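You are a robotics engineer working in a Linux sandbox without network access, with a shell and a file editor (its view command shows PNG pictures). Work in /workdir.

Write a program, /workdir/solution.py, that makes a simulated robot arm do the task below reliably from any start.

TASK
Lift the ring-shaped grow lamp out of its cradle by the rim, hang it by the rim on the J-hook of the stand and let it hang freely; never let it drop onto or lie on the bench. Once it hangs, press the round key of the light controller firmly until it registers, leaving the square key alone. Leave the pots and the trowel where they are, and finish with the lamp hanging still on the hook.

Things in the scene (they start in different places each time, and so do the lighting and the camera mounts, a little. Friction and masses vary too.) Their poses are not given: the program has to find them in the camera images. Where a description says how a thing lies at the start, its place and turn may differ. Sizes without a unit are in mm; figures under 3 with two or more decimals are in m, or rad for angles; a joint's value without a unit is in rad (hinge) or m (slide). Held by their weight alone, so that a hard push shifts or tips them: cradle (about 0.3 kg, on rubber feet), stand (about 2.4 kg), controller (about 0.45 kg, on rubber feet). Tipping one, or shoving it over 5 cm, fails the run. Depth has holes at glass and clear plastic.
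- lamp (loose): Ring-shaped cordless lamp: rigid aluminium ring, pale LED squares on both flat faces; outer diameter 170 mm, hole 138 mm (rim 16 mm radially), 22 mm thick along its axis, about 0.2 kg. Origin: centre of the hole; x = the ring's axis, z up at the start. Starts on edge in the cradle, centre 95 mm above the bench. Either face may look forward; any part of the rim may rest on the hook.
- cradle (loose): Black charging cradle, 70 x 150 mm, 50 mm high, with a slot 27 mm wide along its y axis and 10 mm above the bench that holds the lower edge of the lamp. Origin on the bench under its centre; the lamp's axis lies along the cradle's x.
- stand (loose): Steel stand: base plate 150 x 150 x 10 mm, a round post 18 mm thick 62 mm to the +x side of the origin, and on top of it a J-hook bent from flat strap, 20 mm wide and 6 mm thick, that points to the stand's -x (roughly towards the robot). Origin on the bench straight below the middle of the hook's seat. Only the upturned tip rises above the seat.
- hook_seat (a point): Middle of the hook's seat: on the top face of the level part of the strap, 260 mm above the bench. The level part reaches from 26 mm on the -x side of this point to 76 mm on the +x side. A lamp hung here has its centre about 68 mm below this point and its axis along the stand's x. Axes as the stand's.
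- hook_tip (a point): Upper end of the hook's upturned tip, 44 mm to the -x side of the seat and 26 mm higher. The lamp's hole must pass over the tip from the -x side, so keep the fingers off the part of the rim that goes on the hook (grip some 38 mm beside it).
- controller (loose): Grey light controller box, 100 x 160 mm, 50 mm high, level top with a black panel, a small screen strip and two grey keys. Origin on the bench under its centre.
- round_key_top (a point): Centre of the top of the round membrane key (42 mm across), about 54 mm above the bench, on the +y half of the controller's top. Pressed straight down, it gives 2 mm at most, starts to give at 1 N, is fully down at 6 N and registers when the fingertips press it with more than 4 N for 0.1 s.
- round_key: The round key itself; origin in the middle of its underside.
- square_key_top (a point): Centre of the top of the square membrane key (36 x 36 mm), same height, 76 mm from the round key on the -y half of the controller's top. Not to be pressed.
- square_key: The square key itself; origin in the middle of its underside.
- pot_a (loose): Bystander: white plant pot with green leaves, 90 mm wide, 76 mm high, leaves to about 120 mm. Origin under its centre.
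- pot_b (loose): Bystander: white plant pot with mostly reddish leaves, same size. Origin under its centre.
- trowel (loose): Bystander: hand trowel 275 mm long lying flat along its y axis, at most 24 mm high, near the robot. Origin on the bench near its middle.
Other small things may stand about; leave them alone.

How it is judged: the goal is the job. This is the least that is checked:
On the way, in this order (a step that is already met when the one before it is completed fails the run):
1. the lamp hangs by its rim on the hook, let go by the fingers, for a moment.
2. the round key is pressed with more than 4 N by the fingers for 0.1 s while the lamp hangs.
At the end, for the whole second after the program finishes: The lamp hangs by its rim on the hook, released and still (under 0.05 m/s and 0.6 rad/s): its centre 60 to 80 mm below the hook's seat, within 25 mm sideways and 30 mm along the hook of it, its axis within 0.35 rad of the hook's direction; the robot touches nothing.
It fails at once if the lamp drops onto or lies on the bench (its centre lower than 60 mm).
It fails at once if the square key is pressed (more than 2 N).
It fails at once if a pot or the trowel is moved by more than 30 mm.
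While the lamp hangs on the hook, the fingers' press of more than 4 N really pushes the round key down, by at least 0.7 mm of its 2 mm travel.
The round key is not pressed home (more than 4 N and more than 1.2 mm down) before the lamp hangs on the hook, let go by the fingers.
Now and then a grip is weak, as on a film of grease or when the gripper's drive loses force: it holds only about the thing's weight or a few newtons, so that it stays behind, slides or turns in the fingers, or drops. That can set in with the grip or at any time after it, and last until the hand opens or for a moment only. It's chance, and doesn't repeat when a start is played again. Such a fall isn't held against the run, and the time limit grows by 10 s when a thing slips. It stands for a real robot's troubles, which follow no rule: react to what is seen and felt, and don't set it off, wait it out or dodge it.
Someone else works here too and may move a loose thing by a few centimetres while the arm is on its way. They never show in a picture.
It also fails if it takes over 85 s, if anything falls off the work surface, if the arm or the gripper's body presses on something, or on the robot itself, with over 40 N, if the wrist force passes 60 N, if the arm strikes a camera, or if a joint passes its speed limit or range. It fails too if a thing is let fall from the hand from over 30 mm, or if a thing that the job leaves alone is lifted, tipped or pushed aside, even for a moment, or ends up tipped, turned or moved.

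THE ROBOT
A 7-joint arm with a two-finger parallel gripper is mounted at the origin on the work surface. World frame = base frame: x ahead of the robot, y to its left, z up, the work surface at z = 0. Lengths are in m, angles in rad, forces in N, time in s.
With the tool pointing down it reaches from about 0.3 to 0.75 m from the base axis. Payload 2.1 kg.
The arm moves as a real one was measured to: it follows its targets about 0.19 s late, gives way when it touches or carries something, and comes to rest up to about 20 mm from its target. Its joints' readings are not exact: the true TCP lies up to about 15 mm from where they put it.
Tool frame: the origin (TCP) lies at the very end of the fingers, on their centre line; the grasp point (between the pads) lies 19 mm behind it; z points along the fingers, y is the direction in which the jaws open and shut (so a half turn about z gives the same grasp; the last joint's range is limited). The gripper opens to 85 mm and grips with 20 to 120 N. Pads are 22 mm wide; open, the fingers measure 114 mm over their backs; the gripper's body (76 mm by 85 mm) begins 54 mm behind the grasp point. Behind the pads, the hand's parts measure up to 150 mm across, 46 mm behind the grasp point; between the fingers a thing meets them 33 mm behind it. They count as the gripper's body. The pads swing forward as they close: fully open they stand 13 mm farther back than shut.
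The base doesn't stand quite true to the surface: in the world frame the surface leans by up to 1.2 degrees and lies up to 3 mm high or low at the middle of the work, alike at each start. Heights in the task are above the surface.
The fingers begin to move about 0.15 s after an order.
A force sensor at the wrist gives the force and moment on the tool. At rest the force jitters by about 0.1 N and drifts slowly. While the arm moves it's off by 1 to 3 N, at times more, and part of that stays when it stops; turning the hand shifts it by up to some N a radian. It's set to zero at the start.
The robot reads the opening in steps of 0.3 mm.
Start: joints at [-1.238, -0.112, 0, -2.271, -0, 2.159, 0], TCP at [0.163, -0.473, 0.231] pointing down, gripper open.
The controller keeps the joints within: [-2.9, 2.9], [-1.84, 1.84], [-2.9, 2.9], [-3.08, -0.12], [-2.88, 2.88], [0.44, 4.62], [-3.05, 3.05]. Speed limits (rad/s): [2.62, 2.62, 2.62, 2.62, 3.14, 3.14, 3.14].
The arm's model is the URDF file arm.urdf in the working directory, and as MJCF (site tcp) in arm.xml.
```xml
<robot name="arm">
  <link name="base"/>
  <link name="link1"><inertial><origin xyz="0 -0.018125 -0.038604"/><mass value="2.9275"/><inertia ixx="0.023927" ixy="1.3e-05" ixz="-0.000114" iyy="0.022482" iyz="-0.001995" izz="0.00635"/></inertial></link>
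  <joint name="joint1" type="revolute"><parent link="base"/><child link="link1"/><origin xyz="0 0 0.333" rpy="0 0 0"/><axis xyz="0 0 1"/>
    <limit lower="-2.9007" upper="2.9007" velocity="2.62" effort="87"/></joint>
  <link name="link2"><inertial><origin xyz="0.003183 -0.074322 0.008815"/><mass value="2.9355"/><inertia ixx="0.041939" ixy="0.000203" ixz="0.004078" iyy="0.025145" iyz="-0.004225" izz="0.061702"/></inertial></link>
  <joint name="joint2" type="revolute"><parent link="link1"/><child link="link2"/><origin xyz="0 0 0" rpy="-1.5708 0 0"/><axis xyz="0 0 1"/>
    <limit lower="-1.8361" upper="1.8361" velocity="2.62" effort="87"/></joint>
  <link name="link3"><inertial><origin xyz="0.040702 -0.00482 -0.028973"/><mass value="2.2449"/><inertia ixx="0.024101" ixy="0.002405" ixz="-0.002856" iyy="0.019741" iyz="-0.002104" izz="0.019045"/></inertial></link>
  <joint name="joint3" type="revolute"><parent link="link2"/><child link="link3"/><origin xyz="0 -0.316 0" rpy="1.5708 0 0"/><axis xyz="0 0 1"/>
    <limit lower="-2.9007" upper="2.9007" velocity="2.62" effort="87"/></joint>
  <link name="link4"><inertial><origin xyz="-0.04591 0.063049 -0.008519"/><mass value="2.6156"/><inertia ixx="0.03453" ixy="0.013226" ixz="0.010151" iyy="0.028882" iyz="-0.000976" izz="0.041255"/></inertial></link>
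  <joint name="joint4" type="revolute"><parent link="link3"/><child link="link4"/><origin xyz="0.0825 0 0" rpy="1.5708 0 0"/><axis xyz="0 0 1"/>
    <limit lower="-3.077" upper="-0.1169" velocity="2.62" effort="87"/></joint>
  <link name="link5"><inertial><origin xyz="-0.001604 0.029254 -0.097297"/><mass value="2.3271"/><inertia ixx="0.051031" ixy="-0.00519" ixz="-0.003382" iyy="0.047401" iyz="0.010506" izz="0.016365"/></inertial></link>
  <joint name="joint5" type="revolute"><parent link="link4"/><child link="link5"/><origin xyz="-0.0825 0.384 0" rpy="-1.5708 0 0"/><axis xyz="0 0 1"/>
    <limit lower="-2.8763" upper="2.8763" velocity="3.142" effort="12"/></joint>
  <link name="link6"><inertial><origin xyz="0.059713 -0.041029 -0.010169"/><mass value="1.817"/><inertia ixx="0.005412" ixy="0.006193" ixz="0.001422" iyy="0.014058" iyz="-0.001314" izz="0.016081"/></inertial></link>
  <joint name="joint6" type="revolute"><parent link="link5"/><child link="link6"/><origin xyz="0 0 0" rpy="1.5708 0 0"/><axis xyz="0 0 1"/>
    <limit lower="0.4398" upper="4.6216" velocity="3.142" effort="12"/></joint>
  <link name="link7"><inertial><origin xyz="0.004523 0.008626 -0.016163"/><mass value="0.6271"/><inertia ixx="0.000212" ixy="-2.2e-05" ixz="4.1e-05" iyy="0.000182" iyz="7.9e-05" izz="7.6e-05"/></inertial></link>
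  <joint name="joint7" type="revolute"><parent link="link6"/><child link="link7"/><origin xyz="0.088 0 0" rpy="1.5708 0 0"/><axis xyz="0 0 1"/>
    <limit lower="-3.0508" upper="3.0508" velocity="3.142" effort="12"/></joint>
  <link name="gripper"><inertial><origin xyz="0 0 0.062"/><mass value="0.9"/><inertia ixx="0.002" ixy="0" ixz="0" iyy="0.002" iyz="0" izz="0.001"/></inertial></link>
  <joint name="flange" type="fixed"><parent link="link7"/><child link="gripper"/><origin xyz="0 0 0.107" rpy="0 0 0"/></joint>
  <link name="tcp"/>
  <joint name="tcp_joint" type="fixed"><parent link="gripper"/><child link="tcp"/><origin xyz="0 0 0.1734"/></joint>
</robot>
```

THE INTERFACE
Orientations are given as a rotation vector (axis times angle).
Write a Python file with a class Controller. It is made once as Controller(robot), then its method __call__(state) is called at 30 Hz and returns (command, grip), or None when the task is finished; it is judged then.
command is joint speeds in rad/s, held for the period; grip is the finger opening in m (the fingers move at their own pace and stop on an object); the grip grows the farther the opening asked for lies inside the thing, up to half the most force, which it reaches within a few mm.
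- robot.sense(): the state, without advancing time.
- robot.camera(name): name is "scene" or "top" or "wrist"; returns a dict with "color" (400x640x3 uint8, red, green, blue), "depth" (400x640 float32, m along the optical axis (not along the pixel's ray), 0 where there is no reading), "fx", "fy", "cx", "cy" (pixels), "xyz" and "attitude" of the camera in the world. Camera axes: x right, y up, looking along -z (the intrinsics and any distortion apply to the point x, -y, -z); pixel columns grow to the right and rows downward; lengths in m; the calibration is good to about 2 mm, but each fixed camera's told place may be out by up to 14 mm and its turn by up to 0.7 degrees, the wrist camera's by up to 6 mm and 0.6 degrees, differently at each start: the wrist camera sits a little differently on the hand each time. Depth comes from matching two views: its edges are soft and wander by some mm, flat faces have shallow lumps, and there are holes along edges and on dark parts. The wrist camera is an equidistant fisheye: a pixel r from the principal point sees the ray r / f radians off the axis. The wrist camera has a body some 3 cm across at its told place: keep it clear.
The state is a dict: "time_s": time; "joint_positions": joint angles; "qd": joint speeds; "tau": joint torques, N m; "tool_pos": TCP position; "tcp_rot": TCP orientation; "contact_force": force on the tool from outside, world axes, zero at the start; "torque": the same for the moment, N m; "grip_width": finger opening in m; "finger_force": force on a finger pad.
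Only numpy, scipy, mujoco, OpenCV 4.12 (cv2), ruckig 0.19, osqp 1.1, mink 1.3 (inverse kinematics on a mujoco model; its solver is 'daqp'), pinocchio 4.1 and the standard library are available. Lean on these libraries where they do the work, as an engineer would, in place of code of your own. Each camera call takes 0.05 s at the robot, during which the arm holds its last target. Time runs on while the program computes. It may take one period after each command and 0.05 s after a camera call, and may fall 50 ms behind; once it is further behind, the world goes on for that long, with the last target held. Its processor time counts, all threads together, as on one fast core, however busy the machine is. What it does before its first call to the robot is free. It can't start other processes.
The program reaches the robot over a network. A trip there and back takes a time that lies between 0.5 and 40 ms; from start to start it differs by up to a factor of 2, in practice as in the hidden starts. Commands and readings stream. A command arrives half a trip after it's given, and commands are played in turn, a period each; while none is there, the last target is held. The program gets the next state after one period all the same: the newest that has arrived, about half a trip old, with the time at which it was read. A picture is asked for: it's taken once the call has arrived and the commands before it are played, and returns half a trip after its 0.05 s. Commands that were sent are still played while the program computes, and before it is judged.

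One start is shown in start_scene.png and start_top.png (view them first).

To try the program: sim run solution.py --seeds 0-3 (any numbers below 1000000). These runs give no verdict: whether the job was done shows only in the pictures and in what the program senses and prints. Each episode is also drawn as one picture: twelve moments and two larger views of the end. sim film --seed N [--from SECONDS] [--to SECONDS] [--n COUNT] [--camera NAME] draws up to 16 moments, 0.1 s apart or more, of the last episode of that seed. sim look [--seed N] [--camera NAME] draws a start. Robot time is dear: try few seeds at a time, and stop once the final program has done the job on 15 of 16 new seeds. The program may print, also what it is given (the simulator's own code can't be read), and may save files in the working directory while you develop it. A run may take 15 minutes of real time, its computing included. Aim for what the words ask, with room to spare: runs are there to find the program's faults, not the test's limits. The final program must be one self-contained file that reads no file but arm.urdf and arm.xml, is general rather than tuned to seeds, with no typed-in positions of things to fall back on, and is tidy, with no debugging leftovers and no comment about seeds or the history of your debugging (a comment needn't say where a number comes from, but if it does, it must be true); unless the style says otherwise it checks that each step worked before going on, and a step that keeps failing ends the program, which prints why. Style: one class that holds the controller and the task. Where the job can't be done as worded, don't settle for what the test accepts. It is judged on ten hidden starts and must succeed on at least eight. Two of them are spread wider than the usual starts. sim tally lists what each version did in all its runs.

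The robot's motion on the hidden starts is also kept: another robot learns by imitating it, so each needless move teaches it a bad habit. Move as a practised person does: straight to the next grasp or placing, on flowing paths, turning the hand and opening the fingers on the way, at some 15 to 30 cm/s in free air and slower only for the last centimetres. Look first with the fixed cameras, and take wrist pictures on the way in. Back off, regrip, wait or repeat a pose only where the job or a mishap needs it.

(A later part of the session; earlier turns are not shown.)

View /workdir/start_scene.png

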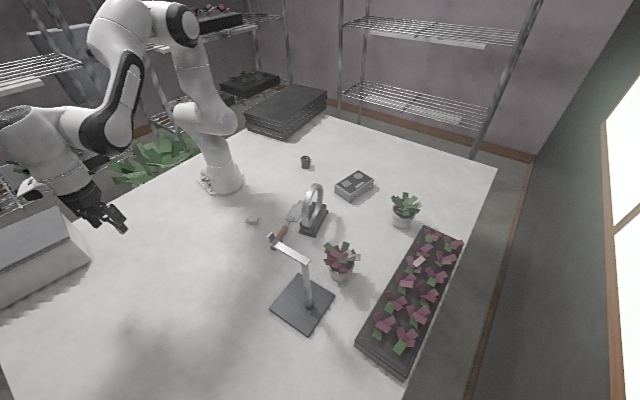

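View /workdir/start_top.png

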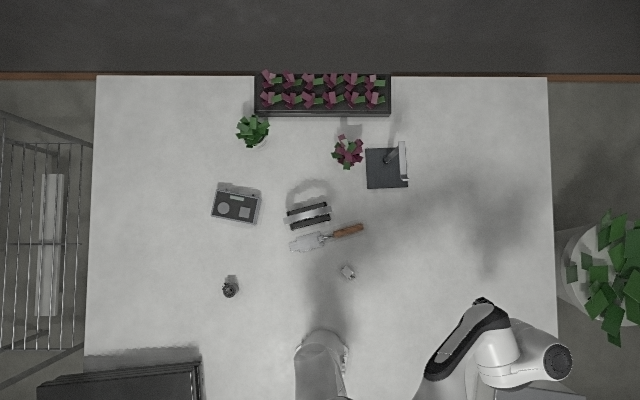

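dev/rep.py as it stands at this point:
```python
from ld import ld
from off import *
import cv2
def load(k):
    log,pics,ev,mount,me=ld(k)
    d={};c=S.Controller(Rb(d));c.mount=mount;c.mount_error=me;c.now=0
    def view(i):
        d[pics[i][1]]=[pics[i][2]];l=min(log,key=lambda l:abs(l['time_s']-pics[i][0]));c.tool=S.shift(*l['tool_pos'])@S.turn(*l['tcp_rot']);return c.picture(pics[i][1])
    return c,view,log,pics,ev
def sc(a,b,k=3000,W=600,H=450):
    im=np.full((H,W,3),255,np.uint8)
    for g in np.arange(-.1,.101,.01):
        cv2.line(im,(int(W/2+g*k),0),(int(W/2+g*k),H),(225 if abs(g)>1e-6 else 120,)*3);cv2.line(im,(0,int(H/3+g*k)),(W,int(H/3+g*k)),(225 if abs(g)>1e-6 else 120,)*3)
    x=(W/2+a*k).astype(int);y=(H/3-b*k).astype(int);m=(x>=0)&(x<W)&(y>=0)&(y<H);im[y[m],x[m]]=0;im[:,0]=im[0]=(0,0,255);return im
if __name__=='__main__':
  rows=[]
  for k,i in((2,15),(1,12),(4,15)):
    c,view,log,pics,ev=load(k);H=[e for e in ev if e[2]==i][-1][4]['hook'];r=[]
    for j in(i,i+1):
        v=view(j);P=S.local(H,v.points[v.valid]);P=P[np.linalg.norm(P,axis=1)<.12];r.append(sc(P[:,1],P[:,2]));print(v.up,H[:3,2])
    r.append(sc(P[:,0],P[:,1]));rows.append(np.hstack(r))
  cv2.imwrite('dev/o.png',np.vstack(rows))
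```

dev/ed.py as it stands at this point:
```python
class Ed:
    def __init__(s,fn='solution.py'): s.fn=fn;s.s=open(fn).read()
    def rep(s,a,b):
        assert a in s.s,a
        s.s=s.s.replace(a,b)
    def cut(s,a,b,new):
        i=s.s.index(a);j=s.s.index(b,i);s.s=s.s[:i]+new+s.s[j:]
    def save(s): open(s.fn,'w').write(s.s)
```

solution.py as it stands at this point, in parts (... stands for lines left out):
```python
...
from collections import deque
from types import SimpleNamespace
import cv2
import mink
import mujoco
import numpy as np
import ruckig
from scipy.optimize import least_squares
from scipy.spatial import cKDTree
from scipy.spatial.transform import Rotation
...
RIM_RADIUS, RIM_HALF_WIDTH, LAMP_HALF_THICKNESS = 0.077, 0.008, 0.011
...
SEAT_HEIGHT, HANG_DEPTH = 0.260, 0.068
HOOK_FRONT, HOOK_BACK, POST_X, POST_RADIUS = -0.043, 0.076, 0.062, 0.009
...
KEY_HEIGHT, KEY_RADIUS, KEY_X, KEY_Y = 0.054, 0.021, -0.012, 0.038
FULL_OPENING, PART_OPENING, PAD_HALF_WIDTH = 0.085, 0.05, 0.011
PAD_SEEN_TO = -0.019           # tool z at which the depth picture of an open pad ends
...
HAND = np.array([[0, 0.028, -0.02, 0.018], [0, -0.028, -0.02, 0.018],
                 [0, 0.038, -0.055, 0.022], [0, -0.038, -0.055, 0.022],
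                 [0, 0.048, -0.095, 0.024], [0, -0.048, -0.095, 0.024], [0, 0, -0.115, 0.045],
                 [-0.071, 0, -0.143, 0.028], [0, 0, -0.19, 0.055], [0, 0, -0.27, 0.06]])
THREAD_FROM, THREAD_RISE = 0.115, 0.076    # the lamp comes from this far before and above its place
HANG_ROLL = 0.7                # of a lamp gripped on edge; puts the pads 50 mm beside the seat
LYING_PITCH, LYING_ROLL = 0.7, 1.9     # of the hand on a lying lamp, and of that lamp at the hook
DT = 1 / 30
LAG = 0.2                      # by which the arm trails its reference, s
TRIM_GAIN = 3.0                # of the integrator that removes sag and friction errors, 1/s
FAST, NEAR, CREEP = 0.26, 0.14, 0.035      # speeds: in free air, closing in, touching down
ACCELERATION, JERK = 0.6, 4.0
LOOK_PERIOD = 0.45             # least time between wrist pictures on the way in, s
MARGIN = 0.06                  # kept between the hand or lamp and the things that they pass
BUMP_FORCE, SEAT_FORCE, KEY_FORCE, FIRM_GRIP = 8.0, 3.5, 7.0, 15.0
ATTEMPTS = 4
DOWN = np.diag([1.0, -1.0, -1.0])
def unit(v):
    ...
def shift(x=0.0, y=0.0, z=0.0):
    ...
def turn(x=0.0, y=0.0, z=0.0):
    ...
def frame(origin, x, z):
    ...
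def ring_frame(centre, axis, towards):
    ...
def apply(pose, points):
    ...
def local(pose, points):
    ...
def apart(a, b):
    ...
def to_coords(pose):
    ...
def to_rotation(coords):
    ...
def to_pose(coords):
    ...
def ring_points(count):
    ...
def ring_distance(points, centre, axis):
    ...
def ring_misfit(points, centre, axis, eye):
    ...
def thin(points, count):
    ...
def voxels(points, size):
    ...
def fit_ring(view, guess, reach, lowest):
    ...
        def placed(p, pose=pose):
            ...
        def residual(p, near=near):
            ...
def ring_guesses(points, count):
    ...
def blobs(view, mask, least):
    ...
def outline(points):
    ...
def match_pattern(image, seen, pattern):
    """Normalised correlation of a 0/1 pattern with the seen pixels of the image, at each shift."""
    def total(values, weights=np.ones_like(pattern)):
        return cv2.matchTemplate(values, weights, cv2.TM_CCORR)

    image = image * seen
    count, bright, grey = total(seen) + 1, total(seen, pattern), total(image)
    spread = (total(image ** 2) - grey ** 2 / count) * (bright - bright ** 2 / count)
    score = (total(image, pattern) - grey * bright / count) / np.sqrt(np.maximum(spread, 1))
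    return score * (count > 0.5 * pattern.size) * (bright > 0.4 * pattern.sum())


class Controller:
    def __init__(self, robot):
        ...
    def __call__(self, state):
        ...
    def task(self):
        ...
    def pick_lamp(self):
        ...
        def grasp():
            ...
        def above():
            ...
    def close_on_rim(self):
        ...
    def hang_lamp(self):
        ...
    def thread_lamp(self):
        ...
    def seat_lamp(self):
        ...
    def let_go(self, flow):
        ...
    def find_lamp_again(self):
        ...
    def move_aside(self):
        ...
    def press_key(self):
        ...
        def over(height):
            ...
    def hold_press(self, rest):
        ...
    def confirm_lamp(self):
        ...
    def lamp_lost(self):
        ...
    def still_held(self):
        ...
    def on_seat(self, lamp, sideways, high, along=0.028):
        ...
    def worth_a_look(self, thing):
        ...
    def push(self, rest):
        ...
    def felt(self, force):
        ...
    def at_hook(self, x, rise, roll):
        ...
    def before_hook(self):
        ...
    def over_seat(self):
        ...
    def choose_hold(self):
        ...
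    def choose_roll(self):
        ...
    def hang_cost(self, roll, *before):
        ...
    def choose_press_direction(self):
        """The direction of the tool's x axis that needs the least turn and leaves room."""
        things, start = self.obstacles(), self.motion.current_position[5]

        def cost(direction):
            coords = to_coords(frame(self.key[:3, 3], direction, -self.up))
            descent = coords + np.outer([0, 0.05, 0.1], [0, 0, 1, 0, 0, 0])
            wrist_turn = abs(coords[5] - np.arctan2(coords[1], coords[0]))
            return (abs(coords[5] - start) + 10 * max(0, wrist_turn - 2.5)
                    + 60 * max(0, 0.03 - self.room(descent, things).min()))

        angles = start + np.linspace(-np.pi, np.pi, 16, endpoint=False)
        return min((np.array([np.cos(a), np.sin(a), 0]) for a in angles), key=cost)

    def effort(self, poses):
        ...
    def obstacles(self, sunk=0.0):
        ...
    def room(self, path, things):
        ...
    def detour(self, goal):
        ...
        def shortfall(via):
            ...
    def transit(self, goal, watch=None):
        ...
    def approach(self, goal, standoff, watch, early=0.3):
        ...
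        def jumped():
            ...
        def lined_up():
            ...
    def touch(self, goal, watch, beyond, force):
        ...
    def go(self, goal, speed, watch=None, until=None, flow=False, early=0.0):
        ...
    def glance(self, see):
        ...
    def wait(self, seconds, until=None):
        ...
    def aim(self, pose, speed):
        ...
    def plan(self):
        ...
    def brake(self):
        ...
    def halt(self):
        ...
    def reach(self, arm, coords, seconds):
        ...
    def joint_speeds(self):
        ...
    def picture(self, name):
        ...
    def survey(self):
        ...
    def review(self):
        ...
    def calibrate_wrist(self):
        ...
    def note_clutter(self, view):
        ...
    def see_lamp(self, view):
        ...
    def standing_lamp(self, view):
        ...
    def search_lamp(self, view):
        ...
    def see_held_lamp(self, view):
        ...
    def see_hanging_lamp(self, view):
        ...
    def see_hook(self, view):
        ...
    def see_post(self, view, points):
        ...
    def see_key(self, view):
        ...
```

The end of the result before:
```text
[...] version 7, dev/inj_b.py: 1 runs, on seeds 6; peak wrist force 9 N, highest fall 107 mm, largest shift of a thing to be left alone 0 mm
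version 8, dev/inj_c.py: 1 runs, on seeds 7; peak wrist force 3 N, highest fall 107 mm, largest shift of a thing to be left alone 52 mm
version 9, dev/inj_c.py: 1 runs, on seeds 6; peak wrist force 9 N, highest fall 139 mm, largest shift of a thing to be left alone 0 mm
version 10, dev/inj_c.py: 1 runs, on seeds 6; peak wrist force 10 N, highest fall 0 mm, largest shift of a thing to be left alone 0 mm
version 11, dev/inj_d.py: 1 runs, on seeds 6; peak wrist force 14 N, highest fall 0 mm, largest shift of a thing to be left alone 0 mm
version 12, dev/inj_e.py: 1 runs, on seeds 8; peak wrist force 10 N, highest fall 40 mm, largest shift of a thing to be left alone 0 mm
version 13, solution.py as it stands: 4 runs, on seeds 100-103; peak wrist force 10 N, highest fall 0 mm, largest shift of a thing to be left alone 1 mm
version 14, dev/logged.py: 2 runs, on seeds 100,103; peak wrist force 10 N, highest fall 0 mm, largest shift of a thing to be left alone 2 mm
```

```bash
cd /workdir && cat > dev/d5.py <<'E'
from rep import *
import sys
def mk(cg,bg):
    def mp(image, seen, pattern):
        def total(values, weights=np.ones_like(pattern)):
            return cv2.matchTemplate(values, weights, cv2.TM_CCORR)
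        image = image * seen
        count, bright, grey = total(seen) + 1, total(seen, pattern), total(image)
        spread = (total(image ** 2) - grey ** 2 / count) * (bright - bright ** 2 / count)
        score = (total(image, pattern) - grey * bright / count) / np.sqrt(np.maximum(spread, 1))
        s=score * (count > cg * pattern.size) * (bright > bg * pattern.sum())
        r,c=np.unravel_index(s.argmax(),s.shape)
        t=s.copy();t[max(0,r-7):r+8,max(0,c-7):c+8]=0
        info.append((round(float(s.max()),2),int(c-22),int(r-22),round(float(count[r,c]/pattern.size),2),round(float(bright[r,c]/pattern.sum()),2),'2nd',round(float(t.max()),2)))
        ims.append(np.hstack([image,np.zeros((image.shape[0],3))]))
        return s
    return mp
rows=[]
for k in (1,2,3,4,6,7,8,9,10,13,14,15,16,17):
    try: c,view,log,pics,ev=load(k)
    except Exception as e: print(k,e);continue
    ims=[];row=[]
    for e0,e in zip(ev,ev[1:]):
        if e[1]=='see_key' and pics[e[2]][1]=='wrist':
            o=[]
            for g in((.5,.4),(.3,.3)):
                S.match_pattern=mk(*g);info=[];ims=[]
                c.key=e0[4]['key'];c.see_key(view(e[2]));o.append(info[0])
            row.append(ims[0])
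            print(k,e[2],o[0][:3],o[1])
    if row:
        r=np.hstack(row);rows.append(np.pad(r,((0,3),(0,max(0,90*7-r.shape[1]))))[:,:630])
n=len(rows)//2+len(rows)%2
while len(rows)<2*n: rows.append(rows[0]*0)
cv2.imwrite('dev/o.png',cv2.resize(np.hstack([np.vstack(rows[:n]),np.vstack(rows[n:])]).astype(np.uint8),None,fx=1.3,fy=1.3))
E
PYTHONPATH=dev python dev/d5.py
```

```text
Traceback (most recent call last):
  File "/workdir/dev/d5.py", line 1, in <module>
    from rep import *
  File "/workdir/dev/rep.py", line 1, in <module>
    from ld import ld
  File "/workdir/dev/ld.py", line 1, in <module>
    import pickle,cv2,numpy as np
ModuleNotFoundError: No module named 'cv2'
```

```bash
cd /workdir && echo $PYTHONPATH; python dev/d5.py
```

```text
1 14 (0.0, -22, -22) (0.0, -22, -22, 0.0, 0.0, '2nd', 0.0)
1 15 (0.0, -22, -22) (0.0, -22, -22, 0.28, 0.3, '2nd', 0.0)
1 16 (0.82, 7, 0) (0.82, 7, 0, 0.55, 0.49, '2nd', 0.31)
1 17 (0.8, 5, 1) (0.8, 5, 1, 0.93, 0.99, '2nd', 0.35)
1 18 (0.82, -1, 1) (0.82, -1, 1, 0.92, 1.0, '2nd', 0.27)
2 17 (0.77, 12, -4) (0.77, 12, -4, 1.0, 1.0, '2nd', 0.27)
2 18 (0.83, -1, -1) (0.83, -1, -1, 1.0, 1.0, '2nd', 0.21)
2 19 (0.83, -2, 0) (0.83, -2, 0, 1.0, 1.0, '2nd', 0.16)
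2 20 (0.82, -1, 0) (0.82, -1, 0, 1.0, 1.0, '2nd', 0.2)
2 21 (0.79, 0, 1) (0.79, 0, 1, 0.91, 0.92, '2nd', 0.27)
3 19 (0.0, -22, -22) (0.0, -22, -22, 0.0, 0.0, '2nd', 0.0)
3 20 (-0.0, -22, -22) (-0.0, -22, -22, 0.14, 0.04, '2nd', -0.0)
3 21 (0.8, 15, -8) (0.8, 15, -8, 0.77, 0.6, '2nd', 0.32)
3 22 (0.8, -2, 1) (0.8, -2, 1, 1.0, 1.0, '2nd', 0.13)
3 23 (0.82, 1, 0) (0.82, 1, 0, 1.0, 1.0, '2nd', 0.18)
3 24 (0.83, 0, 0) (0.83, 0, 0, 0.99, 1.0, '2nd', 0.2)
3 25 (0.8, -1, 1) (0.8, -1, 1, 0.97, 1.0, '2nd', 0.21)
4 17 (0.0, -22, -22) (0.0, -22, -22, 0.0, 0.0, '2nd', 0.0)
4 18 (0.19, 2, 22) (0.2, 22, -8, 0.33, 0.37, '2nd', 0.19)
4 19 (0.68, -8, -8) (0.68, -8, -8, 1.0, 1.0, '2nd', 0.18)
4 20 (0.81, 1, 1) (0.81, 1, 1, 1.0, 1.0, '2nd', 0.23)
4 21 (0.84, 0, 0) (0.84, 0, 0, 0.99, 1.0, '2nd', 0.21)
4 22 (0.81, 0, 0) (0.81, 0, 0, 0.99, 1.0, '2nd', 0.26)
4 23 (0.77, 1, 1) (0.77, 1, 1, 0.87, 0.94, '2nd', 0.18)
6 13 (0.78, 8, 6) (0.78, 8, 6, 0.8, 0.65, '2nd', 0.27)
6 14 (0.81, -1, -1) (0.81, -1, -1, 0.98, 1.0, '2nd', 0.13)
6 15 (0.8, -1, 0) (0.8, -1, 0, 0.9, 0.85, '2nd', 0.16)
6 16 (0.84, 0, 0) (0.84, 0, 0, 0.95, 0.99, '2nd', 0.2)
7 13 (0.76, 3, -1) (0.76, 3, -1, 1.0, 1.0, '2nd', 0.28)
7 14 (0.81, -1, -2) (0.81, -1, -2, 1.0, 1.0, '2nd', 0.19)
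7 15 (0.85, -2, -1) (0.85, -2, -1, 1.0, 1.0, '2nd', 0.2)
7 16 (0.84, -1, 0) (0.84, -1, 0, 1.0, 1.0, '2nd', 0.16)
7 17 (0.79, -1, 1) (0.79, -1, 1, 0.98, 1.0, '2nd', 0.22)
7 18 (0.75, 0, 1) (0.75, 0, 1, 0.9, 0.87, '2nd', 0.3)
7 19 (0.79, 0, 0) (0.79, 0, 0, 0.91, 0.93, '2nd', 0.31)
8 11 (0.29, 5, 4) (0.83, 4, -1, 0.42, 0.32, '2nd', 0.49)
8 12 (0.85, 6, 0) (0.85, 6, 0, 0.89, 0.99, '2nd', 0.36)
8 13 (0.84, 0, 1) (0.84, 0, 1, 0.67, 0.57, '2nd', 0.23)
8 14 (0.86, 1, 0) (0.86, 1, 0, 0.66, 0.64, '2nd', 0.45)
9 19 (0.84, 0, 0) (0.84, 0, 0, 0.54, 0.6, '2nd', 0.29)
9 20 (0.83, 2, 0) (0.83, 2, 0, 1.0, 1.0, '2nd', 0.24)
9 21 (0.76, 0, 2) (0.76, 0, 2, 0.8, 0.72, '2nd', 0.25)
9 22 (0.81, 0, 1) (0.81, 0, 1, 0.9, 0.96, '2nd', 0.3)
10 18 (0.7, 10, 8) (0.7, 10, 8, 1.0, 1.0, '2nd', 0.3)
10 19 (0.82, -2, -3) (0.82, -2, -3, 1.0, 1.0, '2nd', 0.13)
10 20 (0.9, -1, -4) (0.9, -1, -4, 0.9, 0.85, '2nd', 0.18)
10 21 (0.16, -22, -22) (0.58, -1, 1, 0.42, 0.31, '2nd', 0.16)
10 22 (0.89, 0, 0) (0.89, 0, 0, 0.73, 0.81, '2nd', 0.14)
13 12 (0.86, 4, 0) (0.86, 4, 0, 0.51, 0.44, '2nd', 0.52)
13 13 (0.83, 5, 0) (0.83, 5, 0, 0.85, 0.98, '2nd', 0.36)
13 14 (0.83, 0, 1) (0.83, 0, 1, 0.67, 0.56, '2nd', 0.23)
13 15 (0.87, 1, 1) (0.87, 1, 1, 0.66, 0.66, '2nd', 0.44)
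14 12 (0.84, 4, 0) (0.84, 4, 0, 0.57, 0.55, '2nd', 0.52)
14 13 (0.82, 6, 1) (0.82, 6, 1, 0.88, 0.99, '2nd', 0.36)
14 14 (0.84, 0, 0) (0.84, 0, 0, 0.68, 0.59, '2nd', 0.22)
14 15 (0.86, 0, 0) (0.86, 0, 0, 0.66, 0.65, '2nd', 0.41)
15 9 (0.83, 1, 1) (0.83, 1, 1, 0.77, 0.72, '2nd', 0.37)
15 10 (0.86, -1, 1) (0.86, -1, 1, 0.91, 0.93, '2nd', 0.29)
15 11 (0.84, 0, 1) (0.84, 0, 1, 0.86, 0.83, '2nd', 0.3)
15 12 (0.9, 0, 0) (0.9, 0, 0, 0.9, 0.95, '2nd', 0.31)
16 12 (0.18, -22, 4) (0.82, 4, -1, 0.34, 0.34, '2nd', 0.18)
16 13 (0.47, 2, 4) (0.77, 3, 1, 0.46, 0.48, '2nd', 0.25)
16 14 (0.18, -22, -1) (0.45, -1, 0, 0.38, 0.3, '2nd', 0.18)
16 15 (0.77, 0, 0) (0.88, 0, -1, 0.49, 0.46, '2nd', 0.32)
17 13 (0.89, 4, -4) (0.89, 4, -4, 0.53, 0.52, '2nd', 0.32)
17 14 (0.86, 1, 2) (0.86, 1, 2, 0.65, 0.7, '2nd', 0.37)
17 15 (0.76, 1, 1) (0.78, 0, 1, 0.5, 0.54, '2nd', 0.36)
17 16 (0.81, 1, 0) (0.81, 1, 0, 0.52, 0.6, '2nd', 0.36)
```

View /workdir/dev/o.png

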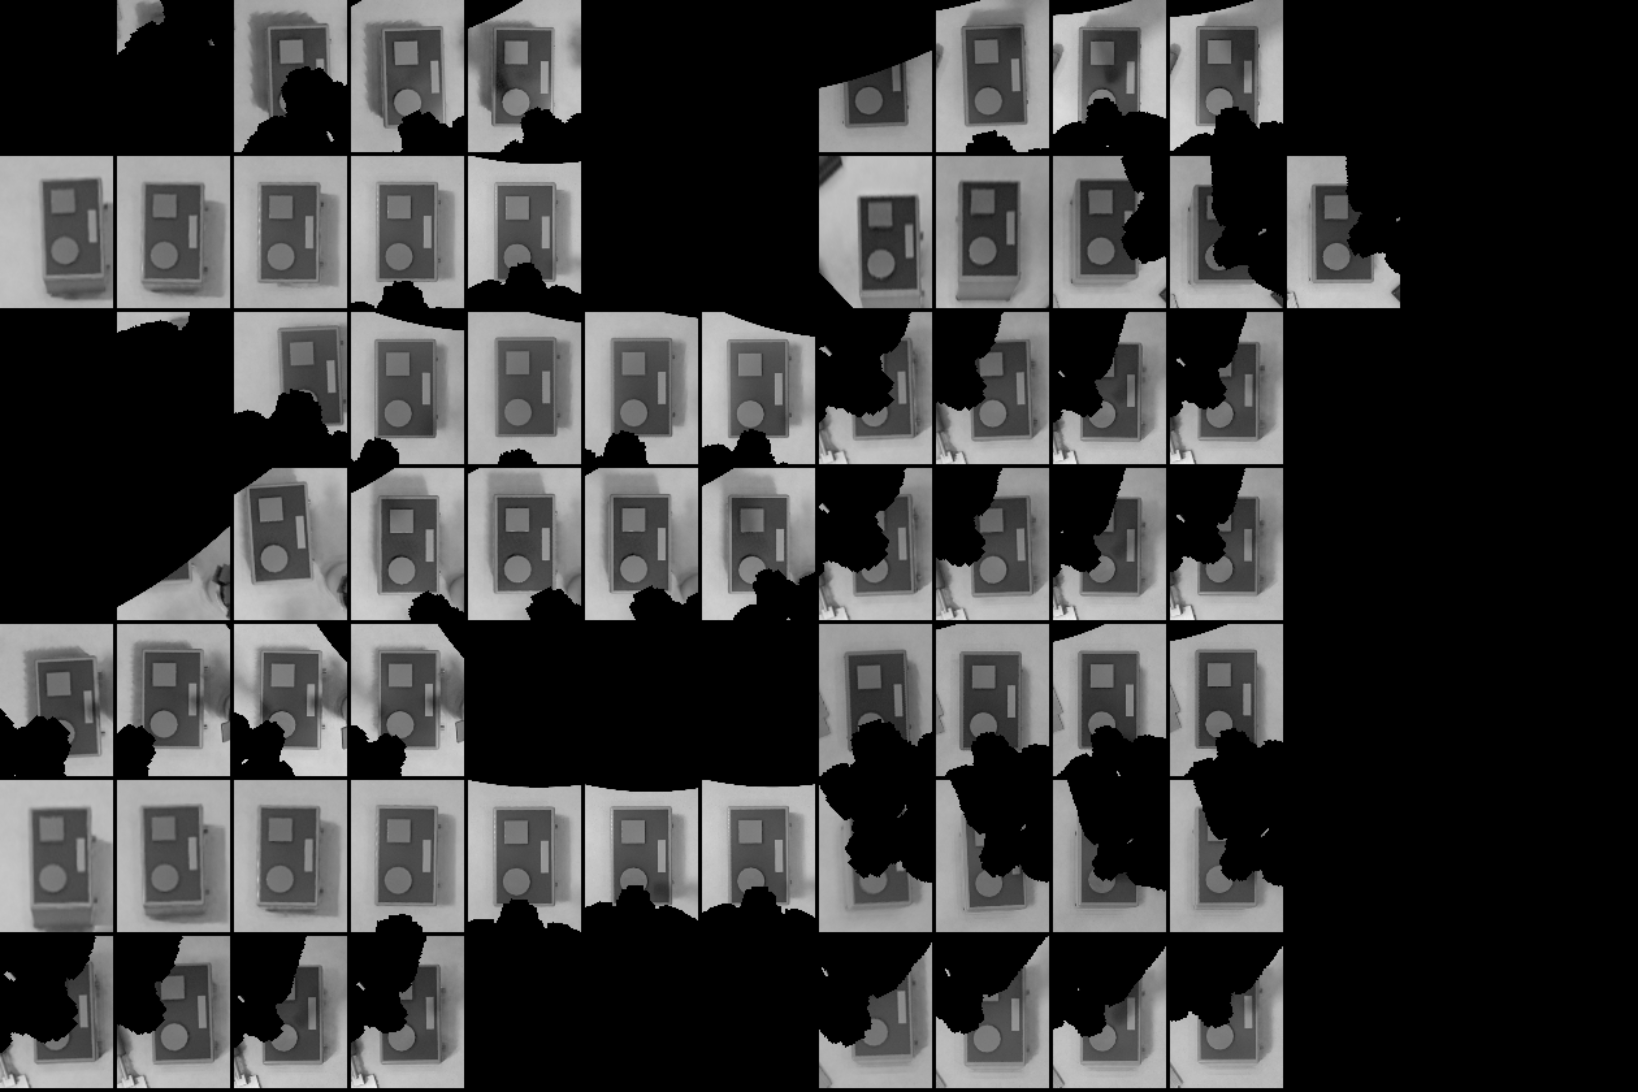

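```bash
cd /workdir/dev && cp ../solution.py sol_v13.py && python - <<'E'
from ed import Ed
e=Ed('../solution.py')
e.rep("(count > 0.5 * pattern.size) * (bright > 0.4 * pattern.sum())","(count > 0.4 * pattern.size) * (bright > 0.35 * pattern.sum())")
e.rep('''        """The direction of the tool's x axis that needs the least turn and leaves room."""
        things, start = self.obstacles(), self.motion.current_position[5]
''','''        """The tool's x axis that needs the least turn, leaves room and keeps the panel in view."""
        things, start = self.obstacles(), self.motion.current_position[5]
        to_panel = self.key[:3, :2] @ unit([-KEY_X, -KEY_Y])
''')
e.rep('''            return (abs(coords[5] - start) + 10 * max(0, wrist_turn - 2.5)
''','''            hidden = max(0, direction @ to_panel - 0.55)       # the hand hides its +x side
            return (abs(coords[5] - start) + 10 * max(0, wrist_turn - 2.5) + 4 * hidden
''')
e.save()
E
cd .. ; awk 'length>100' solution.py; python -c "
import solution as S,numpy as np;print(S.unit([-S.KEY_X,-S.KEY_Y]))"; OMP_NUM_THREADS=1 timeout 1500 python dev/sur.py 24 | tail -30
```

```text
[ 0.30113137 -0.95358267]
    T [13.375 13.715 15.479 17.8   17.908] argmin [15 23  0] argmax [21 19  9]
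    n [11.   12.   13.   15.85 16.  ] argmin [10  1  8] argmax [ 9 14 22]
   hs [ 8.453 10.338 14.763 19.32  20.099] argmin [13  7  8] argmax [10 12  9]
   ls [13.153 21.962 34.538 44.686 47.019] argmin [13 16 20] argmax [21 22  6]
   hl [14.344 15.541 19.283 22.644 24.298] argmin [ 0 18 21] argmax [ 7 14  2]
   q6 [1.526 1.575 1.872 1.952 1.958] argmin [ 7  1 22] argmax [ 4 12 13]
 limj [4. 4. 4. 4. 7.] argmin [0 1 2] argmax [13 23 21]
  lim [0.111 0.115 0.397 0.792 0.806] argmin [17  6  8] argmax [23  0 22]
   qd [0.889 0.933 1.252 1.554 1.92 ] argmin [22 21 14] argmax [13 16  0]
   ik [0.001 0.003 0.043 4.183 4.904] argmin [ 1 22 14] argmax [ 6 17 13]
    g [3.188 3.434 4.545 5.232 5.342] argmin [12  4  5] argmax [21  8  9]
    h [1.042 1.192 3.019 4.287 7.551] argmin [20 12 11] argmax [ 0  1 21]
    k [0.546 0.745 1.85  3.163 3.542] argmin [21  7 16] argmax [23 17 15]
   kf [ 8.13   8.218  9.006 11.529 11.739] argmin [18 19  0] argmax [14  6  3]
   vh [34.243 34.94  38.743 53.306 59.247] argmin [14  9  4] argmax [ 1 21  7]
   vk [36.191 36.705 41.456 47.794 48.493] argmin [12 20 15] argmax [ 0 22  8]
  dev [0.593 1.106 3.033 5.735 6.126] argmin [ 9 17  8] argmax [13 12 10]
   gy [0.296 0.368 2.167 3.89  4.102] argmin [11 16  9] argmax [13 20  3]
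   gz [-4.507 -4.203 -2.409  0.837  0.958] argmin [11  7 16] argmax [12  9  5]
stall [0.    0.    0.    0.157 0.167] argmin [0 1 2] argmax [17  4 13]
 vmax [0.264 0.279 0.291 0.318 0.345] argmin [ 0 10  6] argmax [ 7  3 15]
  low [ 99.909  99.934 100.741 101.191 101.214] argmin [13 14 10] argmax [19  0 18]
  cpu [ 4.797  4.824  8.161 14.996 20.217] argmin [ 6 17 23] argmax [12 10 22]
 cpu0 [0.012 0.012 0.012 0.024 0.028] argmin [ 3  9 22] argmax [ 7  2 12]
```

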